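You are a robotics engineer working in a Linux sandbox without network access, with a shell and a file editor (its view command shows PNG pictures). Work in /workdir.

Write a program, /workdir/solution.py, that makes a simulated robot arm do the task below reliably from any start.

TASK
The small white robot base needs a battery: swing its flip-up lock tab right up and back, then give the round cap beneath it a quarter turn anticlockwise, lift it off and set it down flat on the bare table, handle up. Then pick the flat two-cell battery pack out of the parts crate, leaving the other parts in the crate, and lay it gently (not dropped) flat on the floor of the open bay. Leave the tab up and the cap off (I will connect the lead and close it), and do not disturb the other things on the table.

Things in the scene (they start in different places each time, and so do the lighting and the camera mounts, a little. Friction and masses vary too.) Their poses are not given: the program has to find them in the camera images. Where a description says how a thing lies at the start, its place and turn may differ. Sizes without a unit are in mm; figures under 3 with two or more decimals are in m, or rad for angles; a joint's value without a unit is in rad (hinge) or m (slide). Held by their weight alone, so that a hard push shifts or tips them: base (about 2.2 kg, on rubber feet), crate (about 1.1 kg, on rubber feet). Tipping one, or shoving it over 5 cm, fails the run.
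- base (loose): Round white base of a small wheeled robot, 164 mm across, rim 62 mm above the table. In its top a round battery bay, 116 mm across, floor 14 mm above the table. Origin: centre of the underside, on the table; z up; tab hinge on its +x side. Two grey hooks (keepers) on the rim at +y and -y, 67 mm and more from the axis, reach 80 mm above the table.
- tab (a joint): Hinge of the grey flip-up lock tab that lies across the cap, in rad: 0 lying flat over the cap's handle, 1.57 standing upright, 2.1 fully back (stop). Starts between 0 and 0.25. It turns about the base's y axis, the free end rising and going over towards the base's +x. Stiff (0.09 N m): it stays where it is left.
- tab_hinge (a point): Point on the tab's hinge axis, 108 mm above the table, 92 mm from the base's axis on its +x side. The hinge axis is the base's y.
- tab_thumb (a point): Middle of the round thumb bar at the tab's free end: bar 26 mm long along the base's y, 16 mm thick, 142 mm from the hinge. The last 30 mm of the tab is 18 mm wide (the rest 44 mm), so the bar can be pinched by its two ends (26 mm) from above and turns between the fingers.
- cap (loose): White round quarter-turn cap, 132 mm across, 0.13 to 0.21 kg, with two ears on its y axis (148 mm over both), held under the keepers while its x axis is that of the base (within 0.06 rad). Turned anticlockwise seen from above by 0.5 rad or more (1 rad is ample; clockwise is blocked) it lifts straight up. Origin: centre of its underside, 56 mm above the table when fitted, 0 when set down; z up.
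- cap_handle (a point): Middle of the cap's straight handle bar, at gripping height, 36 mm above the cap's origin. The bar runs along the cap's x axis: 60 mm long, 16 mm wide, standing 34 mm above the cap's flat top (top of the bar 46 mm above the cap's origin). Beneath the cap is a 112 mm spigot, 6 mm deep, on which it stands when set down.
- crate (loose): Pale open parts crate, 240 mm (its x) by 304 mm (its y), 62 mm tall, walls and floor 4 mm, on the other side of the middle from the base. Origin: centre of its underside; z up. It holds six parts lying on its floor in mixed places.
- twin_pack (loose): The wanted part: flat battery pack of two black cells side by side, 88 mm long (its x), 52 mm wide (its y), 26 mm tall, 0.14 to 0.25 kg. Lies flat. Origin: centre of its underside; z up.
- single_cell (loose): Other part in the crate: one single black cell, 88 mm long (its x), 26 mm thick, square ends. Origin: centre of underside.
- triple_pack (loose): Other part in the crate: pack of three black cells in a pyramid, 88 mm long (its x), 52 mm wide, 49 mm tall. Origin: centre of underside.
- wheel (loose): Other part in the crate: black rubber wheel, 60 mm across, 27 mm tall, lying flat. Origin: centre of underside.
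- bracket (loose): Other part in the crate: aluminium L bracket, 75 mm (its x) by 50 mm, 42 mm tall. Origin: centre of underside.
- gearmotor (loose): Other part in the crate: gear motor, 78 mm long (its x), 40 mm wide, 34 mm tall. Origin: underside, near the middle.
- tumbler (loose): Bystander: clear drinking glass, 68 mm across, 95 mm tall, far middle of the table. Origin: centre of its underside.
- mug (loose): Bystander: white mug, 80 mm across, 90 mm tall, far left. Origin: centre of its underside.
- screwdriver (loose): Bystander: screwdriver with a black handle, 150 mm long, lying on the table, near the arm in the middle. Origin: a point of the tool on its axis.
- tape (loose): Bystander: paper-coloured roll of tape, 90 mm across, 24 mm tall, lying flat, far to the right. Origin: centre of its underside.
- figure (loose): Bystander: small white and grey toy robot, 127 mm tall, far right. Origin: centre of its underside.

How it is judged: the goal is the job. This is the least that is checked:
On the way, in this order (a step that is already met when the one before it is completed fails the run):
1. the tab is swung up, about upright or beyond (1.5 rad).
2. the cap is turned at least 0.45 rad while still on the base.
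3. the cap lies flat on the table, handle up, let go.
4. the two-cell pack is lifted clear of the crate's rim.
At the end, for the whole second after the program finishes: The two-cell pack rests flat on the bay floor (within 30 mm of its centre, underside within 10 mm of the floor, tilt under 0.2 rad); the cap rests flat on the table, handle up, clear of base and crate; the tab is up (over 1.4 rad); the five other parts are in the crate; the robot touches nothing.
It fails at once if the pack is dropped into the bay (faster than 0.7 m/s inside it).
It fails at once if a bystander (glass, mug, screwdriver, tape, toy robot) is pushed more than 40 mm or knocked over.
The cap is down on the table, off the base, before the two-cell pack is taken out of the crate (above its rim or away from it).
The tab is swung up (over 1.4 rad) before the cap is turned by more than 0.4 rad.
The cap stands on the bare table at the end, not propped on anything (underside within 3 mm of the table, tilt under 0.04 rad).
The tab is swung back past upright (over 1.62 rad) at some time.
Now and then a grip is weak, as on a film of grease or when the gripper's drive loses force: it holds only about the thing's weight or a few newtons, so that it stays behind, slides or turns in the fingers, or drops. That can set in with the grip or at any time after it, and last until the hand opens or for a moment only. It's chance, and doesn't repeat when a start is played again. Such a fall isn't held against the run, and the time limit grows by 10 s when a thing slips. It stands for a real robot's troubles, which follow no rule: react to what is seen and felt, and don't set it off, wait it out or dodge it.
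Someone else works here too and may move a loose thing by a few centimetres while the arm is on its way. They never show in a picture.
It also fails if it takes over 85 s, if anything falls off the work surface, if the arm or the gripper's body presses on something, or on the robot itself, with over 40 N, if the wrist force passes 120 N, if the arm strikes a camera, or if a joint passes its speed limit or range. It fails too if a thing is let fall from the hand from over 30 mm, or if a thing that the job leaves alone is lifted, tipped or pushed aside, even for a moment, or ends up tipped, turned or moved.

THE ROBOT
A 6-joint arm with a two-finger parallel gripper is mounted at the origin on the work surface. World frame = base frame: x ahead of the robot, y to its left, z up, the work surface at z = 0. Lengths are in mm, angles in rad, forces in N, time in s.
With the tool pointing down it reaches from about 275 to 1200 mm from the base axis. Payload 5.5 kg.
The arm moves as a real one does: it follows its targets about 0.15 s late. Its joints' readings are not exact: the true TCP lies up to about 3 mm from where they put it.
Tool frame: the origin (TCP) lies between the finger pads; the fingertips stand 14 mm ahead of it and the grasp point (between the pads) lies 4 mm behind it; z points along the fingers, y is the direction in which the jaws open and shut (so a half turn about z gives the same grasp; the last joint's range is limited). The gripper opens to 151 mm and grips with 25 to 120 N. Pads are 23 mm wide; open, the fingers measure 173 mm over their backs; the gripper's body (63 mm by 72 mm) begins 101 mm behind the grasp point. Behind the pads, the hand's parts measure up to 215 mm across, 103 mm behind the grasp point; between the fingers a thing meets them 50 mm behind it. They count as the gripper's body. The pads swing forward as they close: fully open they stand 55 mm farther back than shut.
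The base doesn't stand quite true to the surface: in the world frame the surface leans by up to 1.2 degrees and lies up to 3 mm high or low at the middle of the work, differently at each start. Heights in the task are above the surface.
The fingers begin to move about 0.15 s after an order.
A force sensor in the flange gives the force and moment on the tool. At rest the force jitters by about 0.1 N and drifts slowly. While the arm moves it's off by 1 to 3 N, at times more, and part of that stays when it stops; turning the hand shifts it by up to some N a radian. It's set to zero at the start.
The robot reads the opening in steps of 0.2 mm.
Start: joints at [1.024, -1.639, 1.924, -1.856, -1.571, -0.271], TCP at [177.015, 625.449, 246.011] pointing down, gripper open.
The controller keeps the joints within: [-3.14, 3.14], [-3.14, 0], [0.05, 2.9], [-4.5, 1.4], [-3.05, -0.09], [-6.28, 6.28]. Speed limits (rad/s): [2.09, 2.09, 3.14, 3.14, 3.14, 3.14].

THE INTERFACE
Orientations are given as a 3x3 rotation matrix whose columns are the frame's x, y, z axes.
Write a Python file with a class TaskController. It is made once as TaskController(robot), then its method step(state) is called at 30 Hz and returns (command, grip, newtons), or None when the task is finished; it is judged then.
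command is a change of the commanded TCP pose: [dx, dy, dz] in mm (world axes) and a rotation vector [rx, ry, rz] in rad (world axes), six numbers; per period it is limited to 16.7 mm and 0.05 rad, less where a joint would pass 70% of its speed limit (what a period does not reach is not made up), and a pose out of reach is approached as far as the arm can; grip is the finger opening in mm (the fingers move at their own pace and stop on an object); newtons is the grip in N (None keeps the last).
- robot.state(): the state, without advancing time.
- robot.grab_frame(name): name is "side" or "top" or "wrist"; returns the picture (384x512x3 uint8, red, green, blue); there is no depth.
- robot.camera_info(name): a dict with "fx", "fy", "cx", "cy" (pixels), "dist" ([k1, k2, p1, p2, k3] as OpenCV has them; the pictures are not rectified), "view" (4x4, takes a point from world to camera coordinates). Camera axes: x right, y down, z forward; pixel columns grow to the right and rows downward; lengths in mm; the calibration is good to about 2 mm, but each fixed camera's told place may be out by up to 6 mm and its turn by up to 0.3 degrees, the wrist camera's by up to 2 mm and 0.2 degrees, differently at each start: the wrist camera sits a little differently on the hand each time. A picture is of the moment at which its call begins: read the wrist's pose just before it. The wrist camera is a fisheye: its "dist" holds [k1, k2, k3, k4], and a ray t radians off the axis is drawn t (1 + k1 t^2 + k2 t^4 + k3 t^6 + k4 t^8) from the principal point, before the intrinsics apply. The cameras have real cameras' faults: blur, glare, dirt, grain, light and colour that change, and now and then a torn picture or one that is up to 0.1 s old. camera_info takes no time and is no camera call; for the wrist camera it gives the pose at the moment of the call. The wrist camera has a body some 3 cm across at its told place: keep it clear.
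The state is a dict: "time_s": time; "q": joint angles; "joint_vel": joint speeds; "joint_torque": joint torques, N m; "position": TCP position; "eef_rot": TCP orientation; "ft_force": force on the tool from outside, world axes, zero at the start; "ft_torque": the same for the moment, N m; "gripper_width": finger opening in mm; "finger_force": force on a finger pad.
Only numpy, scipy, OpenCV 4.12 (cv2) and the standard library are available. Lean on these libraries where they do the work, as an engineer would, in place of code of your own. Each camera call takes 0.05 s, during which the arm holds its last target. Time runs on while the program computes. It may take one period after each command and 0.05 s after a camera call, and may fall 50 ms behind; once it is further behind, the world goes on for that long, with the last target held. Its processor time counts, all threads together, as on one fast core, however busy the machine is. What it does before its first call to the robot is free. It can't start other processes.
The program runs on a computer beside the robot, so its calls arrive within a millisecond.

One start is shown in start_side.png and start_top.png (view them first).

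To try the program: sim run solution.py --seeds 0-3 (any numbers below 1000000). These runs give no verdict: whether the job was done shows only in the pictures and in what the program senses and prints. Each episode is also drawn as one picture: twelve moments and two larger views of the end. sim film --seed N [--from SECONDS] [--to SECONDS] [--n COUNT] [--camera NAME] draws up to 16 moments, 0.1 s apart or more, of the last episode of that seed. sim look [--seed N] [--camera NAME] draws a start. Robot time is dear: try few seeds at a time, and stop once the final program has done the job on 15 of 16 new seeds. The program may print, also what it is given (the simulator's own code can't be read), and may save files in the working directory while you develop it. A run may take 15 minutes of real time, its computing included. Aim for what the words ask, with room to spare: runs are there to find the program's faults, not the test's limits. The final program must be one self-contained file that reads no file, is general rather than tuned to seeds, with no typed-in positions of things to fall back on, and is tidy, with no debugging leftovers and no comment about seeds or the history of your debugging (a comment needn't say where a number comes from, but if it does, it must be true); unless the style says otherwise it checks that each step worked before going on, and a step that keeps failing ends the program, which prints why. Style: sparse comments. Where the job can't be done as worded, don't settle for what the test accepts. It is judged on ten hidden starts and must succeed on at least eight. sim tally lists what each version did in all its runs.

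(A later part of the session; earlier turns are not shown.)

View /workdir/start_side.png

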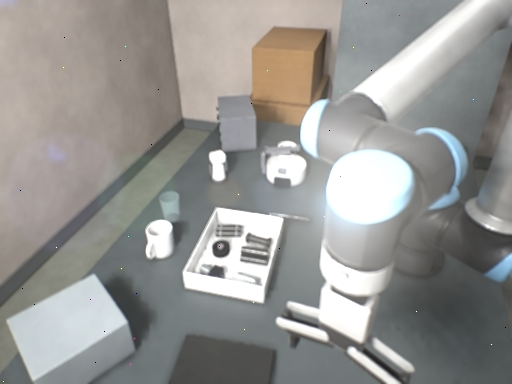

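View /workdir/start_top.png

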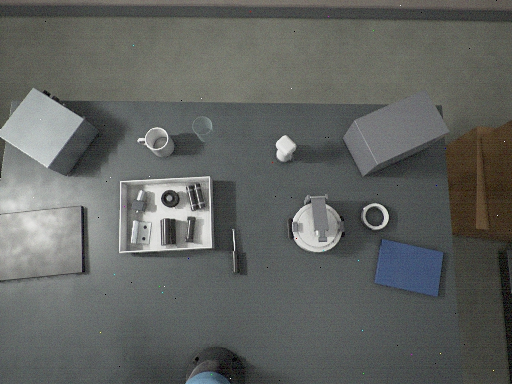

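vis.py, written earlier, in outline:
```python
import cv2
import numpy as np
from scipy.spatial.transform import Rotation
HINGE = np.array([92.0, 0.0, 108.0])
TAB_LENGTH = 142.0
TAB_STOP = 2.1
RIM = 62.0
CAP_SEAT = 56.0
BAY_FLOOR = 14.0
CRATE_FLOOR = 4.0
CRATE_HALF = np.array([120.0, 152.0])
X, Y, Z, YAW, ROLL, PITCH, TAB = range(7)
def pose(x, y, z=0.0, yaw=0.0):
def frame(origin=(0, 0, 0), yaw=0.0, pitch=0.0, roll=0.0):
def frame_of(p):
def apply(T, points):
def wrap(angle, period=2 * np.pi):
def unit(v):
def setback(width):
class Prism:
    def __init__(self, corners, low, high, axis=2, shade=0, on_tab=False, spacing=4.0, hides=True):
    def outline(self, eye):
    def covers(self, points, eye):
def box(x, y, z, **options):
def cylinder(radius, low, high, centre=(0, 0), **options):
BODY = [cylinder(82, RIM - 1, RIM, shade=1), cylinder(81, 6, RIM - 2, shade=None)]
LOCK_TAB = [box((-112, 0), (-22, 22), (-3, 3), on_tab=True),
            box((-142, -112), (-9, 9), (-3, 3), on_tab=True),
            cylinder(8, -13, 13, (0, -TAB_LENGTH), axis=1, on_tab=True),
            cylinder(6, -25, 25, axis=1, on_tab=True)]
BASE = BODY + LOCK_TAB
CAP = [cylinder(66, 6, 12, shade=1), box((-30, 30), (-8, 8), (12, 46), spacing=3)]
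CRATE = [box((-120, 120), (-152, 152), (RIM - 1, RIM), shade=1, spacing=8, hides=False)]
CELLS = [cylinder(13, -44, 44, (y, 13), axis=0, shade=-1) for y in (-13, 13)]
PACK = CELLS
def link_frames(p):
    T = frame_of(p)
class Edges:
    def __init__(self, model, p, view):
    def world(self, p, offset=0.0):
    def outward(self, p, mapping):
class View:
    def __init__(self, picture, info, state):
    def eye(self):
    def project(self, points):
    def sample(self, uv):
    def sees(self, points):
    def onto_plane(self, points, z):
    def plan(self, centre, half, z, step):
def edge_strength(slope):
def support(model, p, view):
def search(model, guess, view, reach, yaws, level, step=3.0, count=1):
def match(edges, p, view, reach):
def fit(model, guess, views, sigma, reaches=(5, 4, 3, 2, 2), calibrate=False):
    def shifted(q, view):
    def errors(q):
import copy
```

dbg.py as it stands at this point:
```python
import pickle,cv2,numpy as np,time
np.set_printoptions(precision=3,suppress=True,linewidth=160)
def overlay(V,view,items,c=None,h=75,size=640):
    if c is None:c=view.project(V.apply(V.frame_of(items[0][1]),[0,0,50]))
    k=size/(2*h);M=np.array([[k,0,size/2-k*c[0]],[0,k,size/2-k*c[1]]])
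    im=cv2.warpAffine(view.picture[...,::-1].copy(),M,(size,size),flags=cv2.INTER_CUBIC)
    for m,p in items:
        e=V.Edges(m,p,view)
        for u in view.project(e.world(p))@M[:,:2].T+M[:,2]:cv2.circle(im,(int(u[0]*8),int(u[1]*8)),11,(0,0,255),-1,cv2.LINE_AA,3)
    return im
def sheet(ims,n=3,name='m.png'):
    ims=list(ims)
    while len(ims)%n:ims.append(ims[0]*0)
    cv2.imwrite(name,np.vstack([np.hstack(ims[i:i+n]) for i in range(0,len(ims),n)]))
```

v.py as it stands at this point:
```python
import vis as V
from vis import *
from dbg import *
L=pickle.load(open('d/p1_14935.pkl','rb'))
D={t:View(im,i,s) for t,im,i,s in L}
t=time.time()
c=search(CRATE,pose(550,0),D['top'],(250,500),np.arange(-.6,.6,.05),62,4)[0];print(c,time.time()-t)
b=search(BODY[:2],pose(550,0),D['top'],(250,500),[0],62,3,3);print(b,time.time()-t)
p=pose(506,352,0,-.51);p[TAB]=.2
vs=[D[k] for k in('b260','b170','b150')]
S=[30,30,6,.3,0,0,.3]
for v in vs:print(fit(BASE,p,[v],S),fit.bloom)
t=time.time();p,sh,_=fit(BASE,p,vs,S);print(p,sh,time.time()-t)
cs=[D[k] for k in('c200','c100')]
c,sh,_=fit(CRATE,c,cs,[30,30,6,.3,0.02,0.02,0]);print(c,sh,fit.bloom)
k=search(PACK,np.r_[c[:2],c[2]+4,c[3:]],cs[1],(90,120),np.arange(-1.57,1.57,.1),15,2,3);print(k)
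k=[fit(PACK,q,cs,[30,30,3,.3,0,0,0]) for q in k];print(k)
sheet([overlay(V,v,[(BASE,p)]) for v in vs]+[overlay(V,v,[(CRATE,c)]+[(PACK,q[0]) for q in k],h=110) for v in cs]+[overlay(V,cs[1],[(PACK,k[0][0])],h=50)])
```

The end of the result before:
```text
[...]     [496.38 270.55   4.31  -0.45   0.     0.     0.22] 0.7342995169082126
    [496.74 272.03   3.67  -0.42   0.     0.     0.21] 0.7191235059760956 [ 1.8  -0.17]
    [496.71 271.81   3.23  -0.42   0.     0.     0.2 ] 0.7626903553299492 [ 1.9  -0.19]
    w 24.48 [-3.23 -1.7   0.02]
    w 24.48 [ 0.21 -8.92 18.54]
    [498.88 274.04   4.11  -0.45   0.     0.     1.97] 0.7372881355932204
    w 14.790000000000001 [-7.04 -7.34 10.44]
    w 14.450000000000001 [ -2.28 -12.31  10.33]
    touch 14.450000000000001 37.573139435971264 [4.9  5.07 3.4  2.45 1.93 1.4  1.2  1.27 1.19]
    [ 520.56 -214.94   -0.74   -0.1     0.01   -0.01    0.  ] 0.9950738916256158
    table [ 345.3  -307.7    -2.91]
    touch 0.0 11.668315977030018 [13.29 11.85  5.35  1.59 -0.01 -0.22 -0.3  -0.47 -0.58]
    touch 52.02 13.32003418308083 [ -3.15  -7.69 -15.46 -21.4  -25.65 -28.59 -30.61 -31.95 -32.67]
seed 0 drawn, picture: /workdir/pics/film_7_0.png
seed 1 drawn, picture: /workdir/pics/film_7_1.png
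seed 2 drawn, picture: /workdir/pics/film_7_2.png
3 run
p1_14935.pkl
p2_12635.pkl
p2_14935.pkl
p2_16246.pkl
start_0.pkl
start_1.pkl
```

```bash
cd /workdir; cat > v.py <<'E'
import vis as V
from vis import *
from dbg import *
L=pickle.load(open('d/p2_14935.pkl','rb'))
D={l[0]:View(*l[1:]) for l in L[1:]}
out=[]
for t in ('g151','g60','g16'):
    v=D[t];z,y=np.meshgrid(np.arange(-130,30,.25),np.arange(-110,110,.25),indexing='ij')
    uv=v.project(apply(v.tool,np.stack([z*0,y,z],-1))).astype(np.float32)
    a=cv2.remap(v.picture[...,::-1].copy(),uv[...,0],uv[...,1],cv2.INTER_CUBIC);a[::40,::4]=(0,0,255);a[::4,::40]=(0,0,255);a[520]=(0,255,0);a[:,440]=(0,255,0);out.append(a)
    print(apply(np.linalg.inv(v.tool),v.eye))
out.append(cv2.resize(v.picture[...,::-1],(880,640)))
sheet(out,2,'m2.png')
ims=[]
for f in ('14935','12635','16246'):
    L=pickle.load(open(f'd/p2_{f}.pkl','rb'));D={l[0]:l[1] for l in L[1:]}
    ims+=[cv2.resize(D[t][60:260,165:365,::-1],(400,400),interpolation=cv2.INTER_CUBIC) for t in ('ADGHJKLMN' if f=='14935' else 'AHKMN')]+([np.zeros((400,400,3),np.uint8)] if f=='14935' else [])
sheet(ims,5)
E
python3 v.py
```

View /workdir/m.png

View /workdir/m2.png

```text
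[392.153  -1.642  11.811]
[392.149  -1.646  11.805]
[392.121  -1.656  11.853]
```

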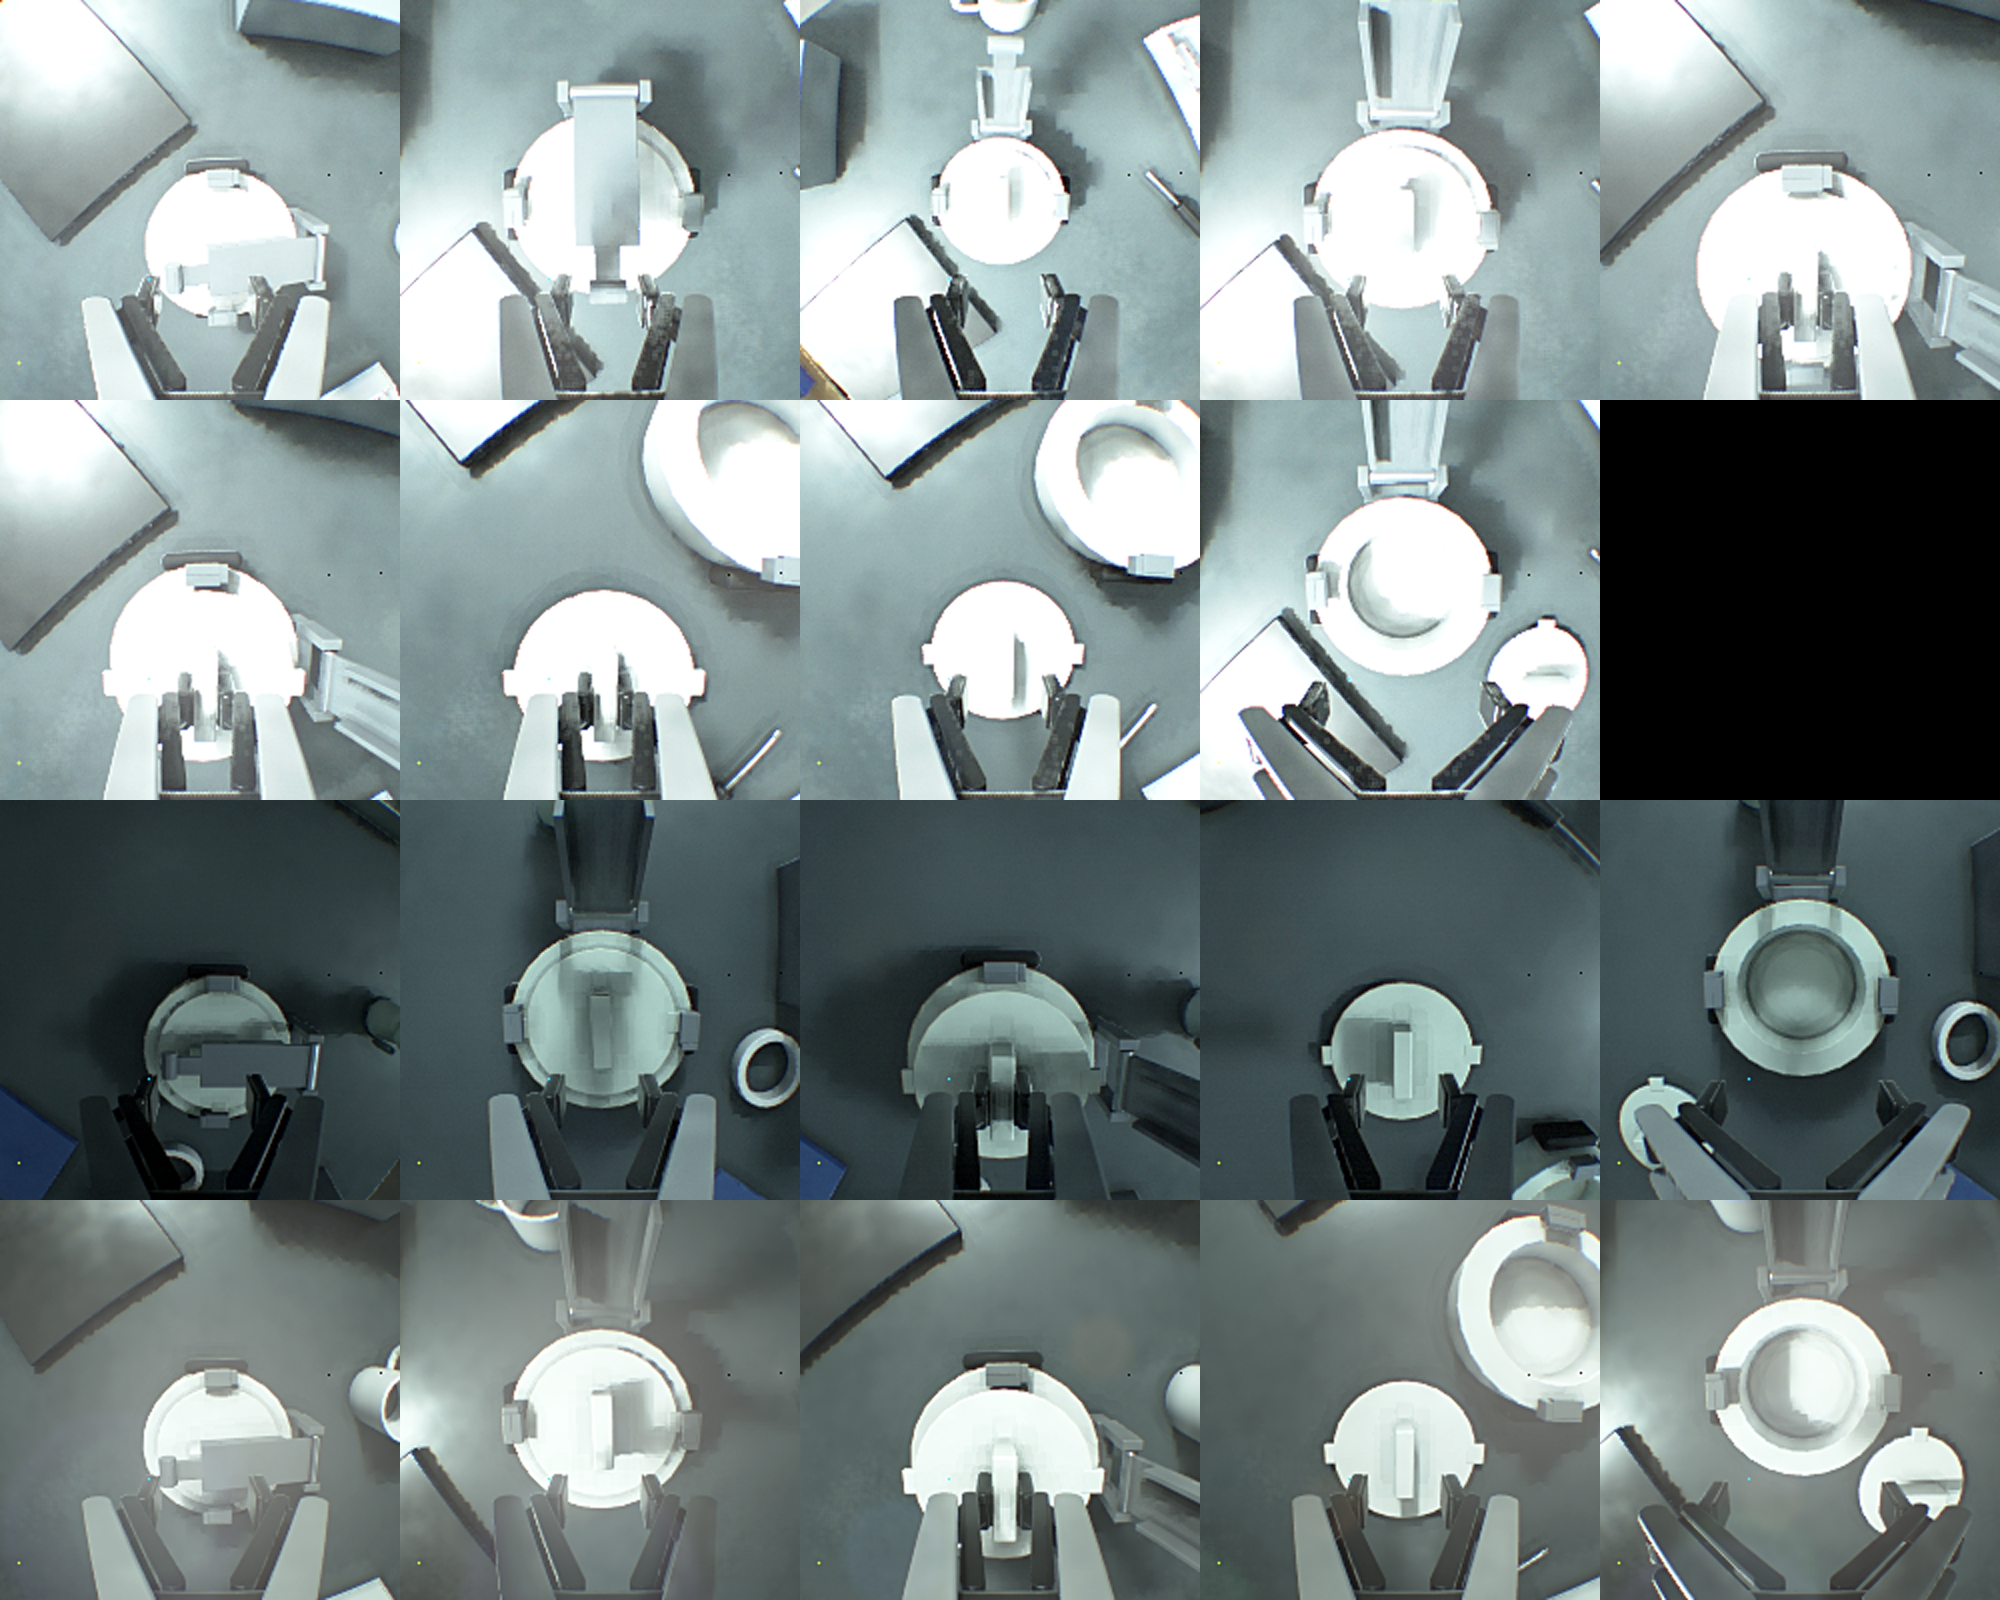

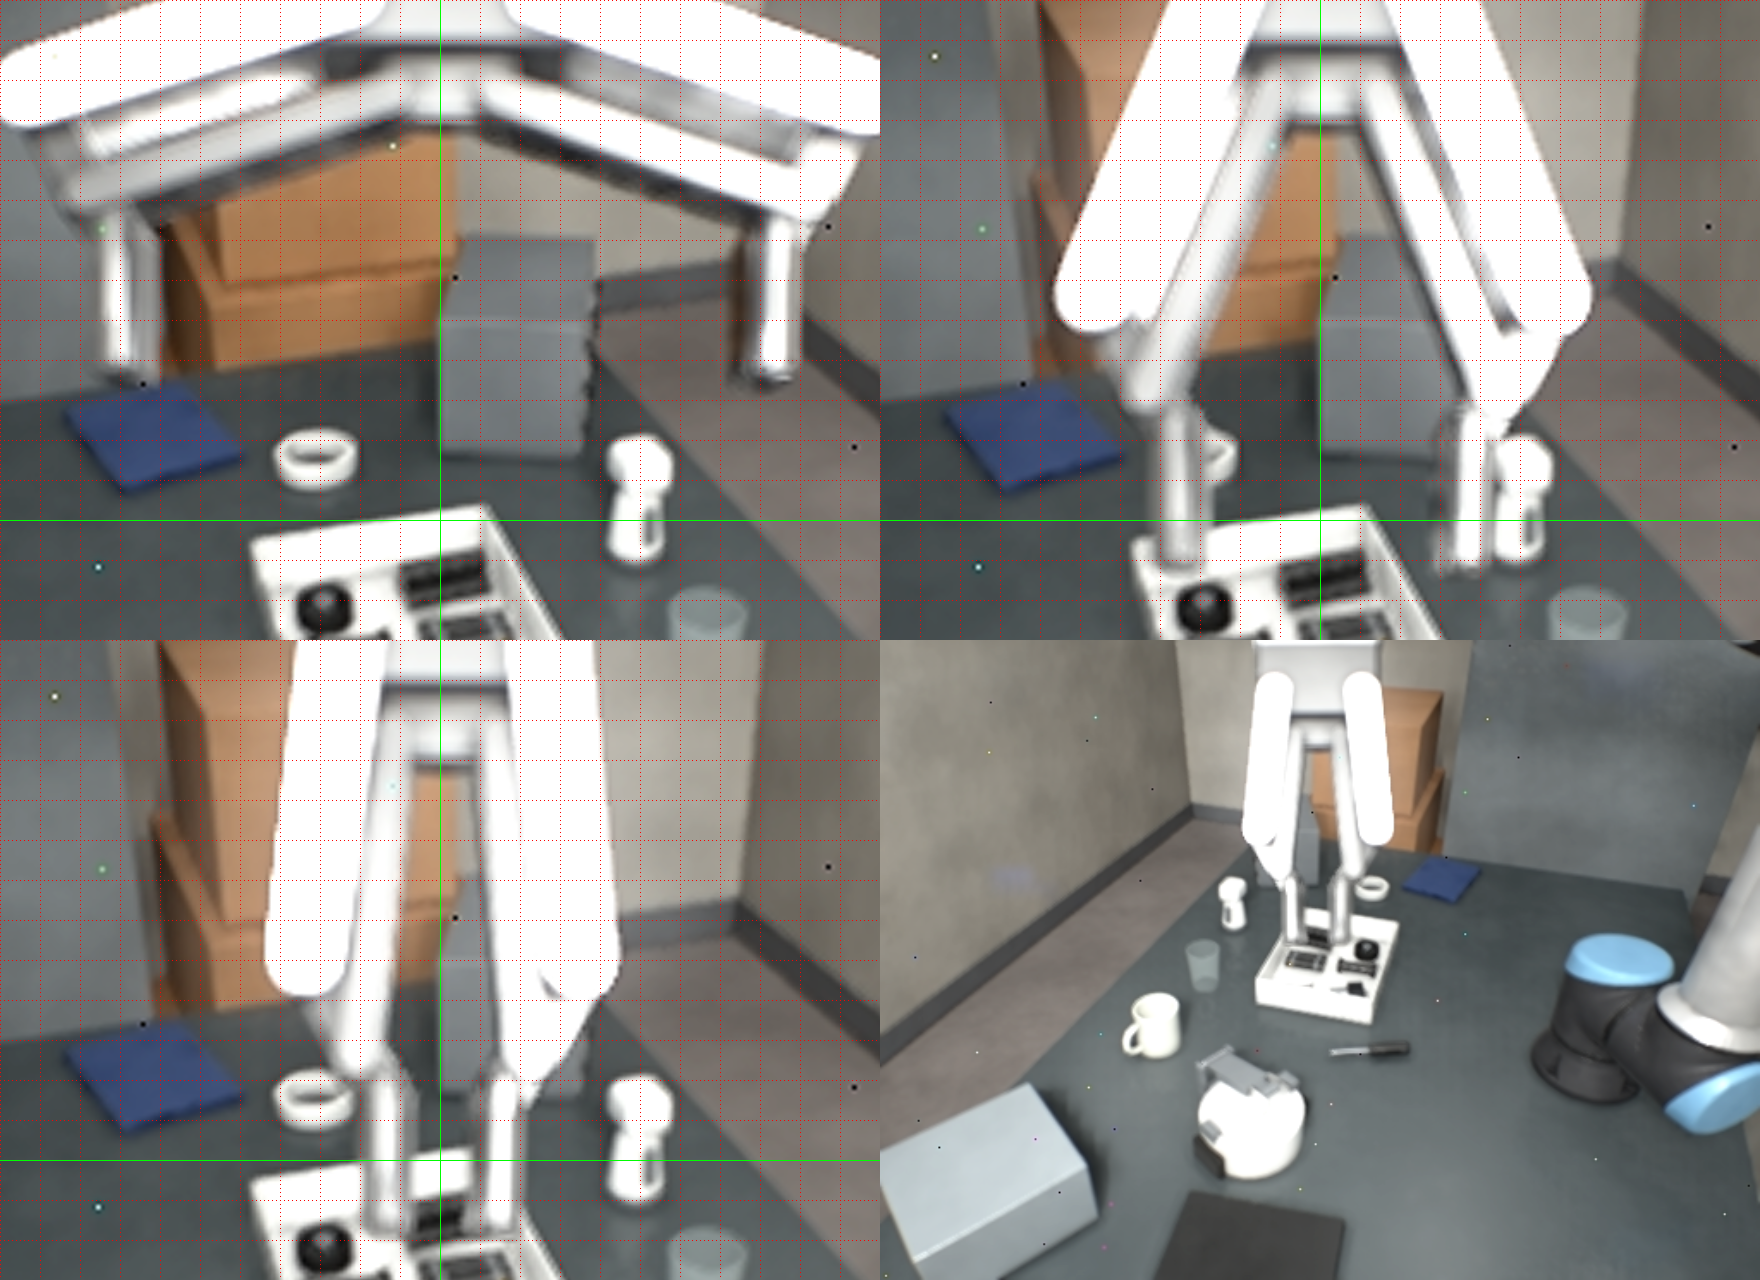

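```bash
cd /workdir; cat > v.py <<'E'
import vis as V
from vis import *
from dbg import *
P={'14935':[511.6,351.5,10,-.51,0,0,.27],'12635':[569.3,-327.3,2.6,.43,0,0,0],'16246':[496.7,271.8,3.2,-.42,0,0,.2]}
ims=[]
for f in P:
    L=pickle.load(open(f'd/p2_{f}.pkl','rb'));D={l[0]:View(*l[1:]) for l in L[1:]}
    S=[30,30,6,.3,.015,.015,.3]
    p,sh,o=fit(BASE,np.array(P[f]),[D[k] for k in 'ABC'],S,calibrate=True);print(p,sh,o,fit.bloom)
    for v in D.values():v.shift=v.tool[:3,:2]@o
    q=p.copy();q[TAB]=2;q,sh,_=fit(BASE,q,[D[k] for k in 'GHN'],S);print(q,sh)
    if f!='14935':ims+=[overlay(V,D[k],[(BASE,p)],h=55) for k in 'AC']+[overlay(V,D[k],[(BASE,q)],h=85,c=(262,150) if k!='J' else (315,190)) for k in 'GHJN'[:4]]
    T=np.array(L[0][1]);i=np.flatnonzero((T[:,-1]==0))[0]
    print(np.round(T[i:i+175:8][:,[0,3,7,8,9,13,14]],1))
sheet(ims,3)
E
python3 v.py
```

View /workdir/m.png

```text
[512.095 352.61    9.431  -0.498   0.02    0.009   0.233] 0.7315521628498728 [1.903 0.773] 0.08086376755144692
[512.079 352.972   8.645  -0.537  -0.      0.015   1.976] 0.6038159371492705
[[ 16.1 158.4   3.6  -6.6  -0.1  44.    0. ]
 [ 16.5 158.3  -5.2 -16.6   1.6  27.2   6. ]
 [ 16.8 158.2   0.1  -7.1   0.2  24.1  27.8]
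 [ 17.1 158.2   0.2  -7.1   0.2  24.1  27.8]
 [ 17.3 158.2   0.4  -7.3   0.3  24.1  27.8]
 [ 17.8 158.8   0.1  -7.   -0.4  24.1  27.7]
 [ 18.  163.6  -0.4  -6.5  -2.   24.1  27.5]
 [ 18.3 173.5  -1.3  -6.4  -1.4  24.1  27.5]
 [ 18.6 187.3  -4.5  -6.3   0.6  24.1  27.6]
 [ 18.8 203.3  -5.4  -5.    1.5  24.1  27.8]
 [ 19.1 220.   -5.8  -7.1   2.8  24.1  28.1]
 [ 19.4 235.6  -6.4  -7.1   4.1  24.1  28.4]
 [ 19.6 248.5  -5.9  -5.2   8.9  24.1  28.9]
 [ 19.9 257.8  -5.9  -7.4  12.6  24.1  29.6]
 [ 20.2 262.9  -3.7  -9.5  16.6  24.1  30.3]
 [ 20.4 264.   -1.2 -10.4  19.3  24.1  31.1]
 [ 20.7 261.8   1.3 -12.7  19.8  24.1  31.8]
 [ 21.  257.8   3.1 -14.   20.4  24.1  32.4]
 [ 21.2 253.7   5.2 -14.9  19.9  24.1  32.8]
 [ 21.5 250.9   5.2 -14.   19.2  24.1  33.1]
 [ 21.8 250.2   5.6 -14.1  19.   24.1  33.1]
 [ 22.2 250.2   5.4 -14.2  19.1  24.1  33.1]]
[ 568.355 -327.59     2.071    0.434    0.001    0.014    0.   ] 0.8335500650195059 [1.922 2.375] -0.2481858755452838
[ 568.991 -328.523   -0.383    0.404   -0.017    0.017    2.004] 0.675645342312009
[[ 10.9 111.2  -2.3  -0.7   0.1  44.    0. ]
 [ 11.3 111.1  -2.5  -0.5  -0.1  27.    0. ]
 [ 11.6 111.1  -2.9  -0.    0.1  24.7  26.9]
 [ 11.8 111.1  -2.8  -0.    0.4  24.7  26.9]
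 [ 12.1 111.1  -2.8   0.    0.3  24.7  26.9]
 [ 12.5 111.8  -2.4  -0.1  -0.5  24.7  26.8]
 [ 12.8 117.8  -0.3  -0.4  -3.4  24.7  26.5]
 [ 13.  130.1   1.7   0.6  -3.8  24.7  26.3]
 [ 13.3 147.4   4.3   1.5  -5.4  24.7  26. ]
 [ 13.6 168.1   2.8   0.1  -6.6  24.7  25.7]
 [ 13.8 190.    3.1   0.7  -8.6  24.7  25.5]
 [ 14.1 211.1   1.7   0.1  -8.6  24.7  25.6]
 [ 14.4 229.2  -0.9   0.1  -8.4  24.5  25.6]
 [ 14.6 242.7  -4.    0.8  -6.5  24.5  25.6]
 [ 14.9 250.8  -6.4   2.5  -4.2  24.5  25.6]
 [ 15.2 253.7  -6.9   1.7  -2.7  24.5  25.8]
 [ 15.4 252.4  -7.4   1.7   0.5  24.5  26. ]
 [ 15.7 248.5  -6.7   2.6   1.7  24.5  26.2]
 [ 16.  244.   -6.3   2.6   3.5  24.5  26.4]
 [ 16.2 240.8  -5.8   3.3   3.6  24.5  26.5]
 [ 16.5 240.   -6.    3.    3.6  24.5  26.5]
 [ 16.9 240.   -5.9   3.1   3.6  24.5  26.5]]
[497.5   273.029   3.266  -0.417   0.02    0.001   0.17 ] 0.8322663252240717 [2.318 0.014] -0.003921096720219032
[499.564 274.214   4.817  -0.449   0.004   0.      1.97 ] 0.7021276595744681
[[  7.9 141.7  -1.7  -0.7  -0.1  44.    0. ]
 [  8.4 141.7  -8.7 -10.6   1.6  27.2   5.7]
 [  8.6 141.6  -3.2  -1.8   0.   24.5  26.9]
 [  8.9 141.5  -3.3  -1.6  -0.1  24.5  26.9]
 [  9.2 141.6  -3.1  -1.8  -0.3  24.5  26.9]
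 [  9.6 142.1  -3.3  -2.   -0.9  24.5  26.8]
 [  9.8 147.3  -4.4  -1.1  -2.6  24.5  26.7]
 [ 10.1 157.8  -6.8  -1.   -2.1  24.5  26.7]
 [ 10.4 172.3 -10.1  -1.2  -0.1  24.5  26.8]
 [ 10.6 189.6  -9.7  -0.8  -0.1  24.5  26.9]
 [ 10.9 207.6 -10.7  -1.6   3.   24.5  27.2]
 [ 11.2 224.6 -11.6  -0.7   5.4  24.5  27.6]
 [ 11.4 238.8 -11.3  -1.    9.2  24.5  28.1]
 [ 11.7 249.1 -11.   -0.9  13.6  24.5  28.8]
 [ 12.  255.   -8.8  -2.8  17.1  24.5  29.5]
 [ 12.2 256.6  -6.7  -6.2  19.1  24.5  30.4]
 [ 12.5 254.5  -4.1  -8.1  20.3  24.5  31.2]
 [ 12.8 250.6  -1.7  -7.3  19.2  24.5  31.8]
 [ 13.  246.3  -0.7  -8.6  19.4  24.5  32.4]
 [ 13.3 243.5   0.1  -8.7  18.5  24.5  32.7]
 [ 13.6 242.7   0.   -9.1  18.9  24.5  32.8]
 [ 14.  242.7   0.3  -8.8  18.6  24.5  32.8]]
```

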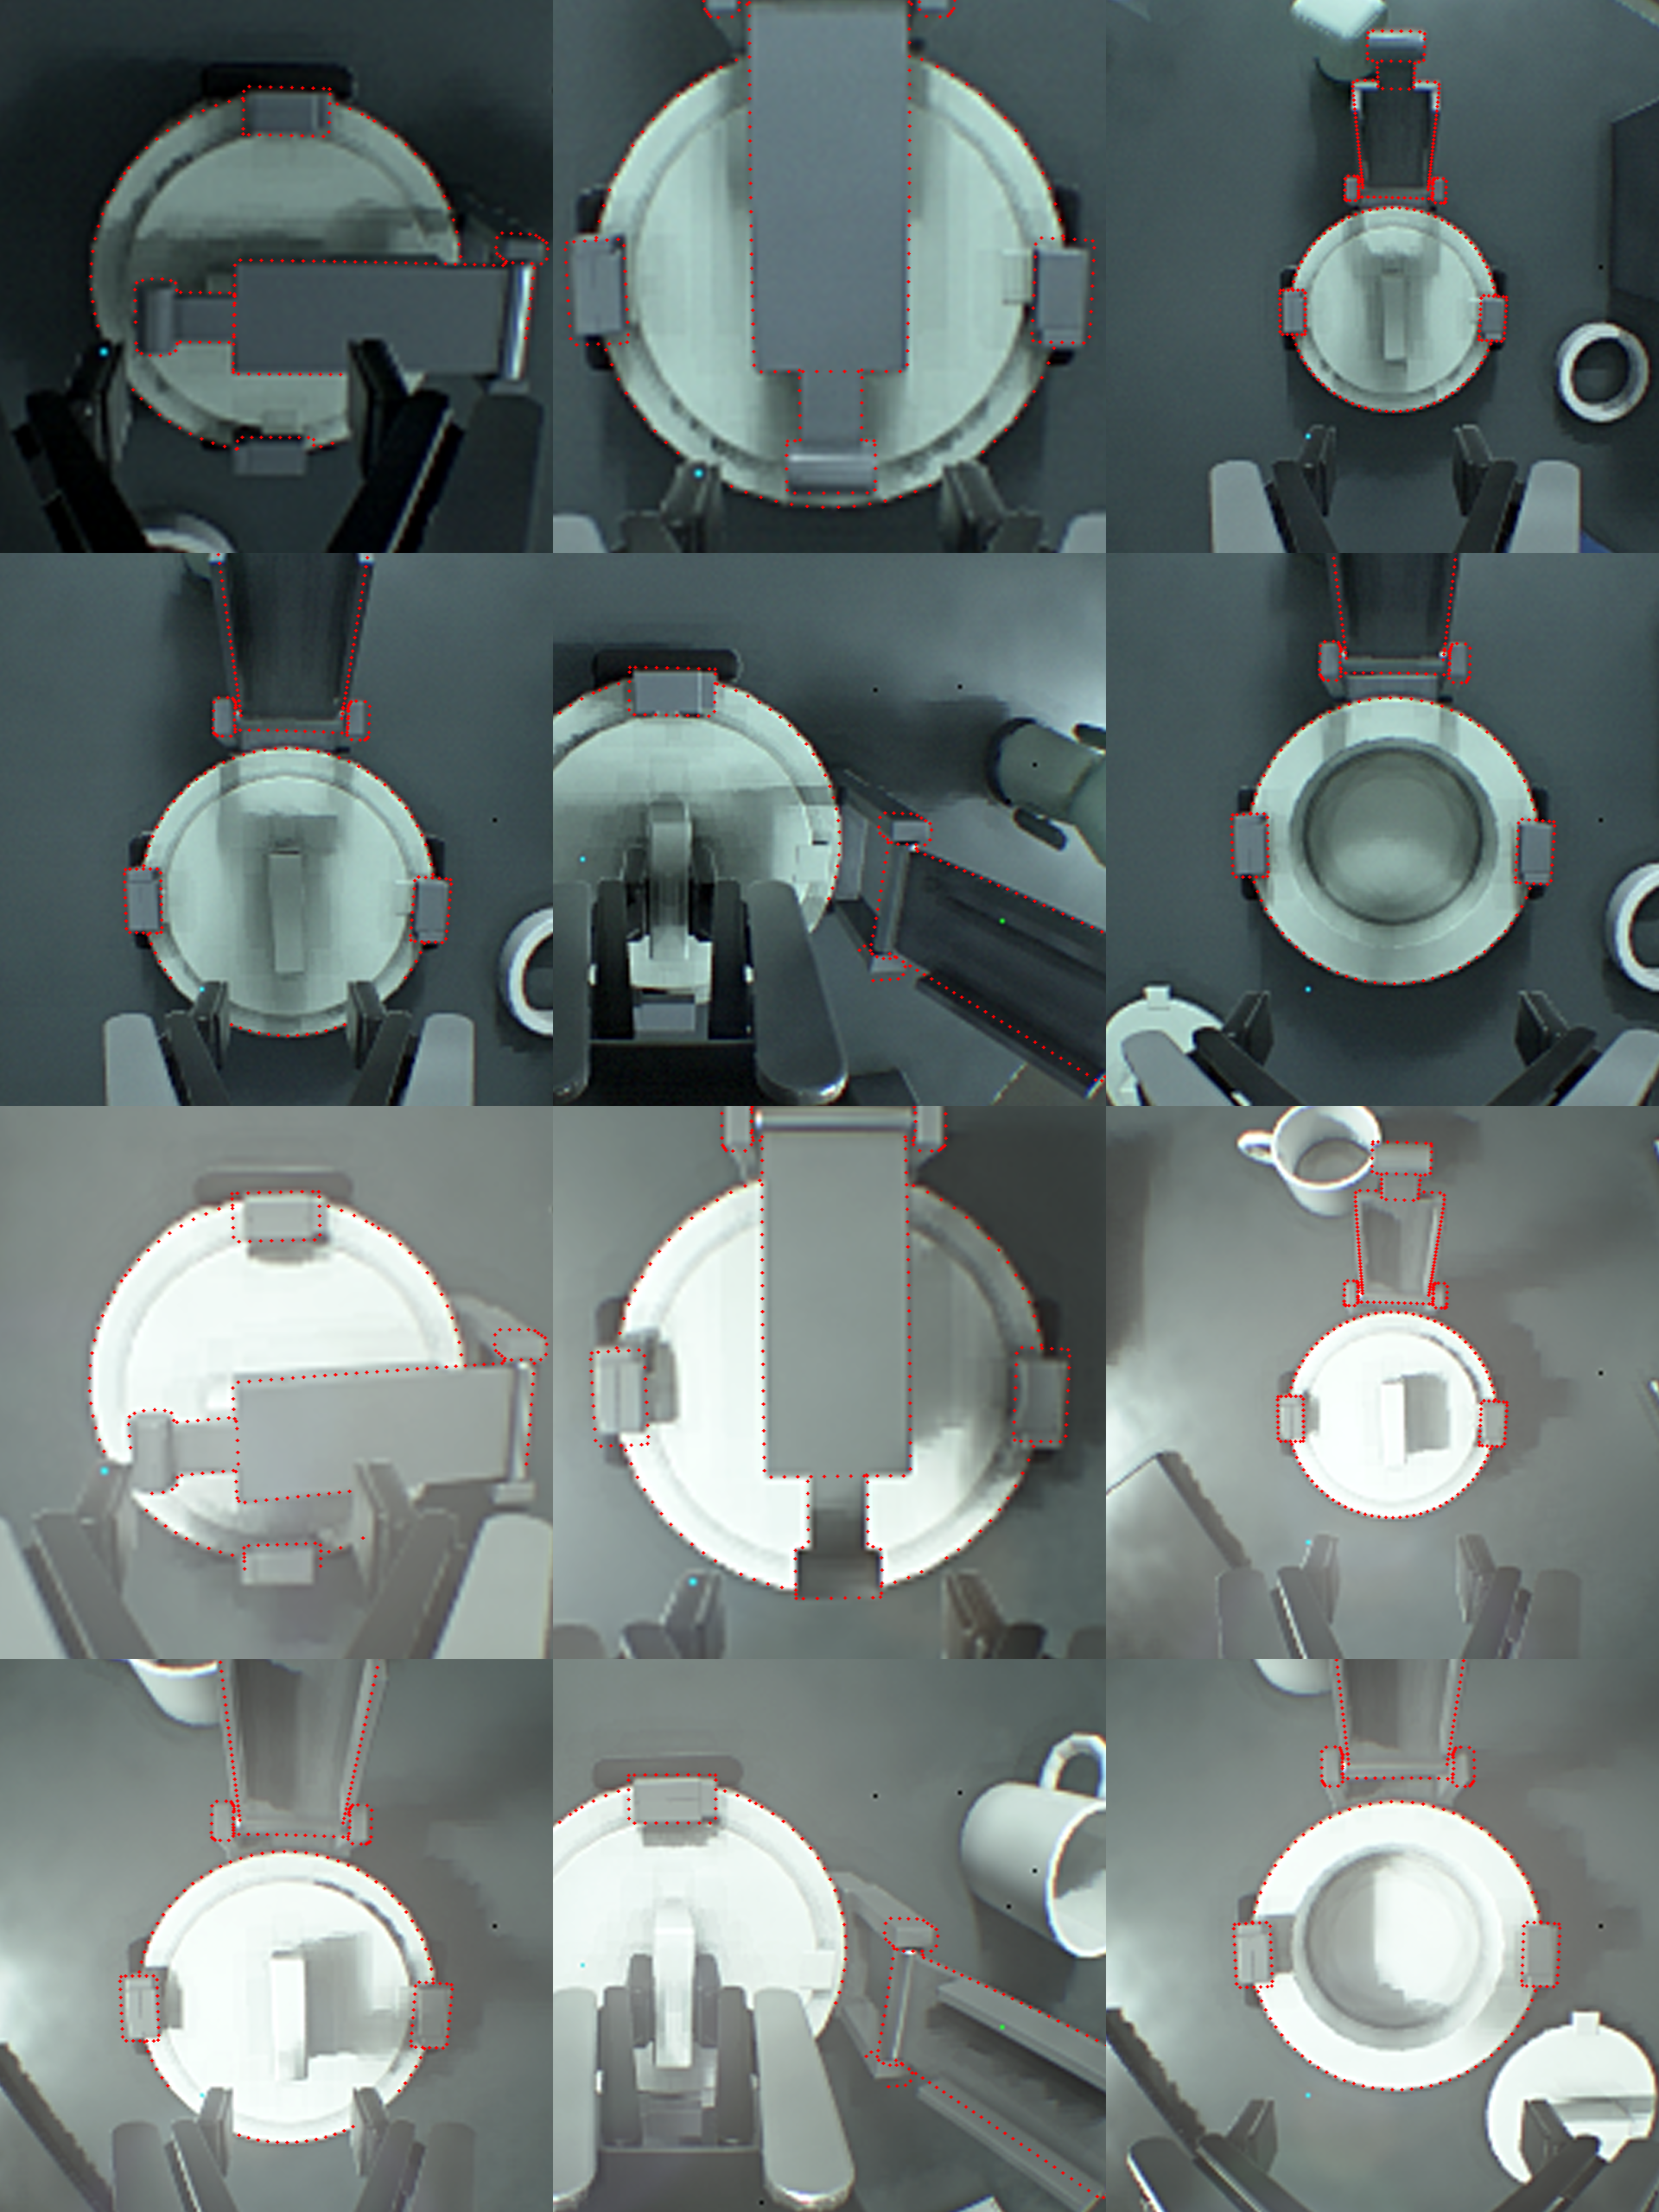

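```bash
cd /workdir; cat > v.py <<'E'
import vis as V
from vis import *
from dbg import *
def ort(v,p,z,h=110,g=10):
    a,b=np.meshgrid(np.linspace(h,-h,661),np.linspace(h,-h,661),indexing='ij')
    uv=v.project(apply(frame_of(p),np.stack([a,b,a*0+z],-1))).astype(np.float32)
    im=cv2.remap(v.picture[...,::-1].copy(),uv[...,0],uv[...,1],cv2.INTER_CUBIC);im=cv2.normalize(im,None,0,255,cv2.NORM_MINMAX)
    k=round(g*330/h);im[330%k::k,::5]=(0,0,255);im[::5,330%k::k]=(0,0,255);im[330]=(0,255,0);im[:,330]=(0,255,0);return im
L=pickle.load(open('d/p2_12635.pkl','rb'));D={l[0]:View(*l[1:]) for l in L[1:]}
p=np.array([568.355,-327.59,2.071,0.434,0.001,0.014,0.])
for v in D.values():v.shift=v.tool[:3,:2]@[1.92,2.37]
CAP=CAP[:1]
st=D['L'].tool;cp=pose(*st[:2,3],2,np.arctan2(st[1,0],st[0,0]));cp,sh,_=fit(CAP,cp,[D['M']],[9,9,6,0,0,0,0]);print(cp,st[:3,3],fit.bloom)
c=pose(583,203,1,-.03);k=search(PACK,c+[0,0,4,0,0,0,0],D['c1'],(90,120),np.arange(-.5,.5,.1),15,2,3);k=[fit(PACK,q,[D['c1'],D['c2']],[30,30,3,.3,0,0,0])[0] for q in k];print(k)
sheet([ort(D['C'],p,80),ort(D['H'],p,80),ort(D['H'],p,116),ort(D['M'],cp,12),ort(D['c1'],k[0],24,55),ort(D['c1'],k[1],24,55)])
E
python3 v.py
```

View /workdir/m.png

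```text
[ 335.469 -245.597    4.317    1.996    0.       0.       0.   ] [ 334.926 -245.397   46.587] 0.049115001674738146
[array([523.084, 202.503,   4.435,   0.097,   0.   ,   0.   ,   0.   ]), array([638.677, 198.035,   3.33 ,  -0.086,   0.   ,   0.   ,   0.   ]), array([565.25 , 202.79 ,   3.521,  -0.041,   0.   ,   0.   ,   0.   ])]
```

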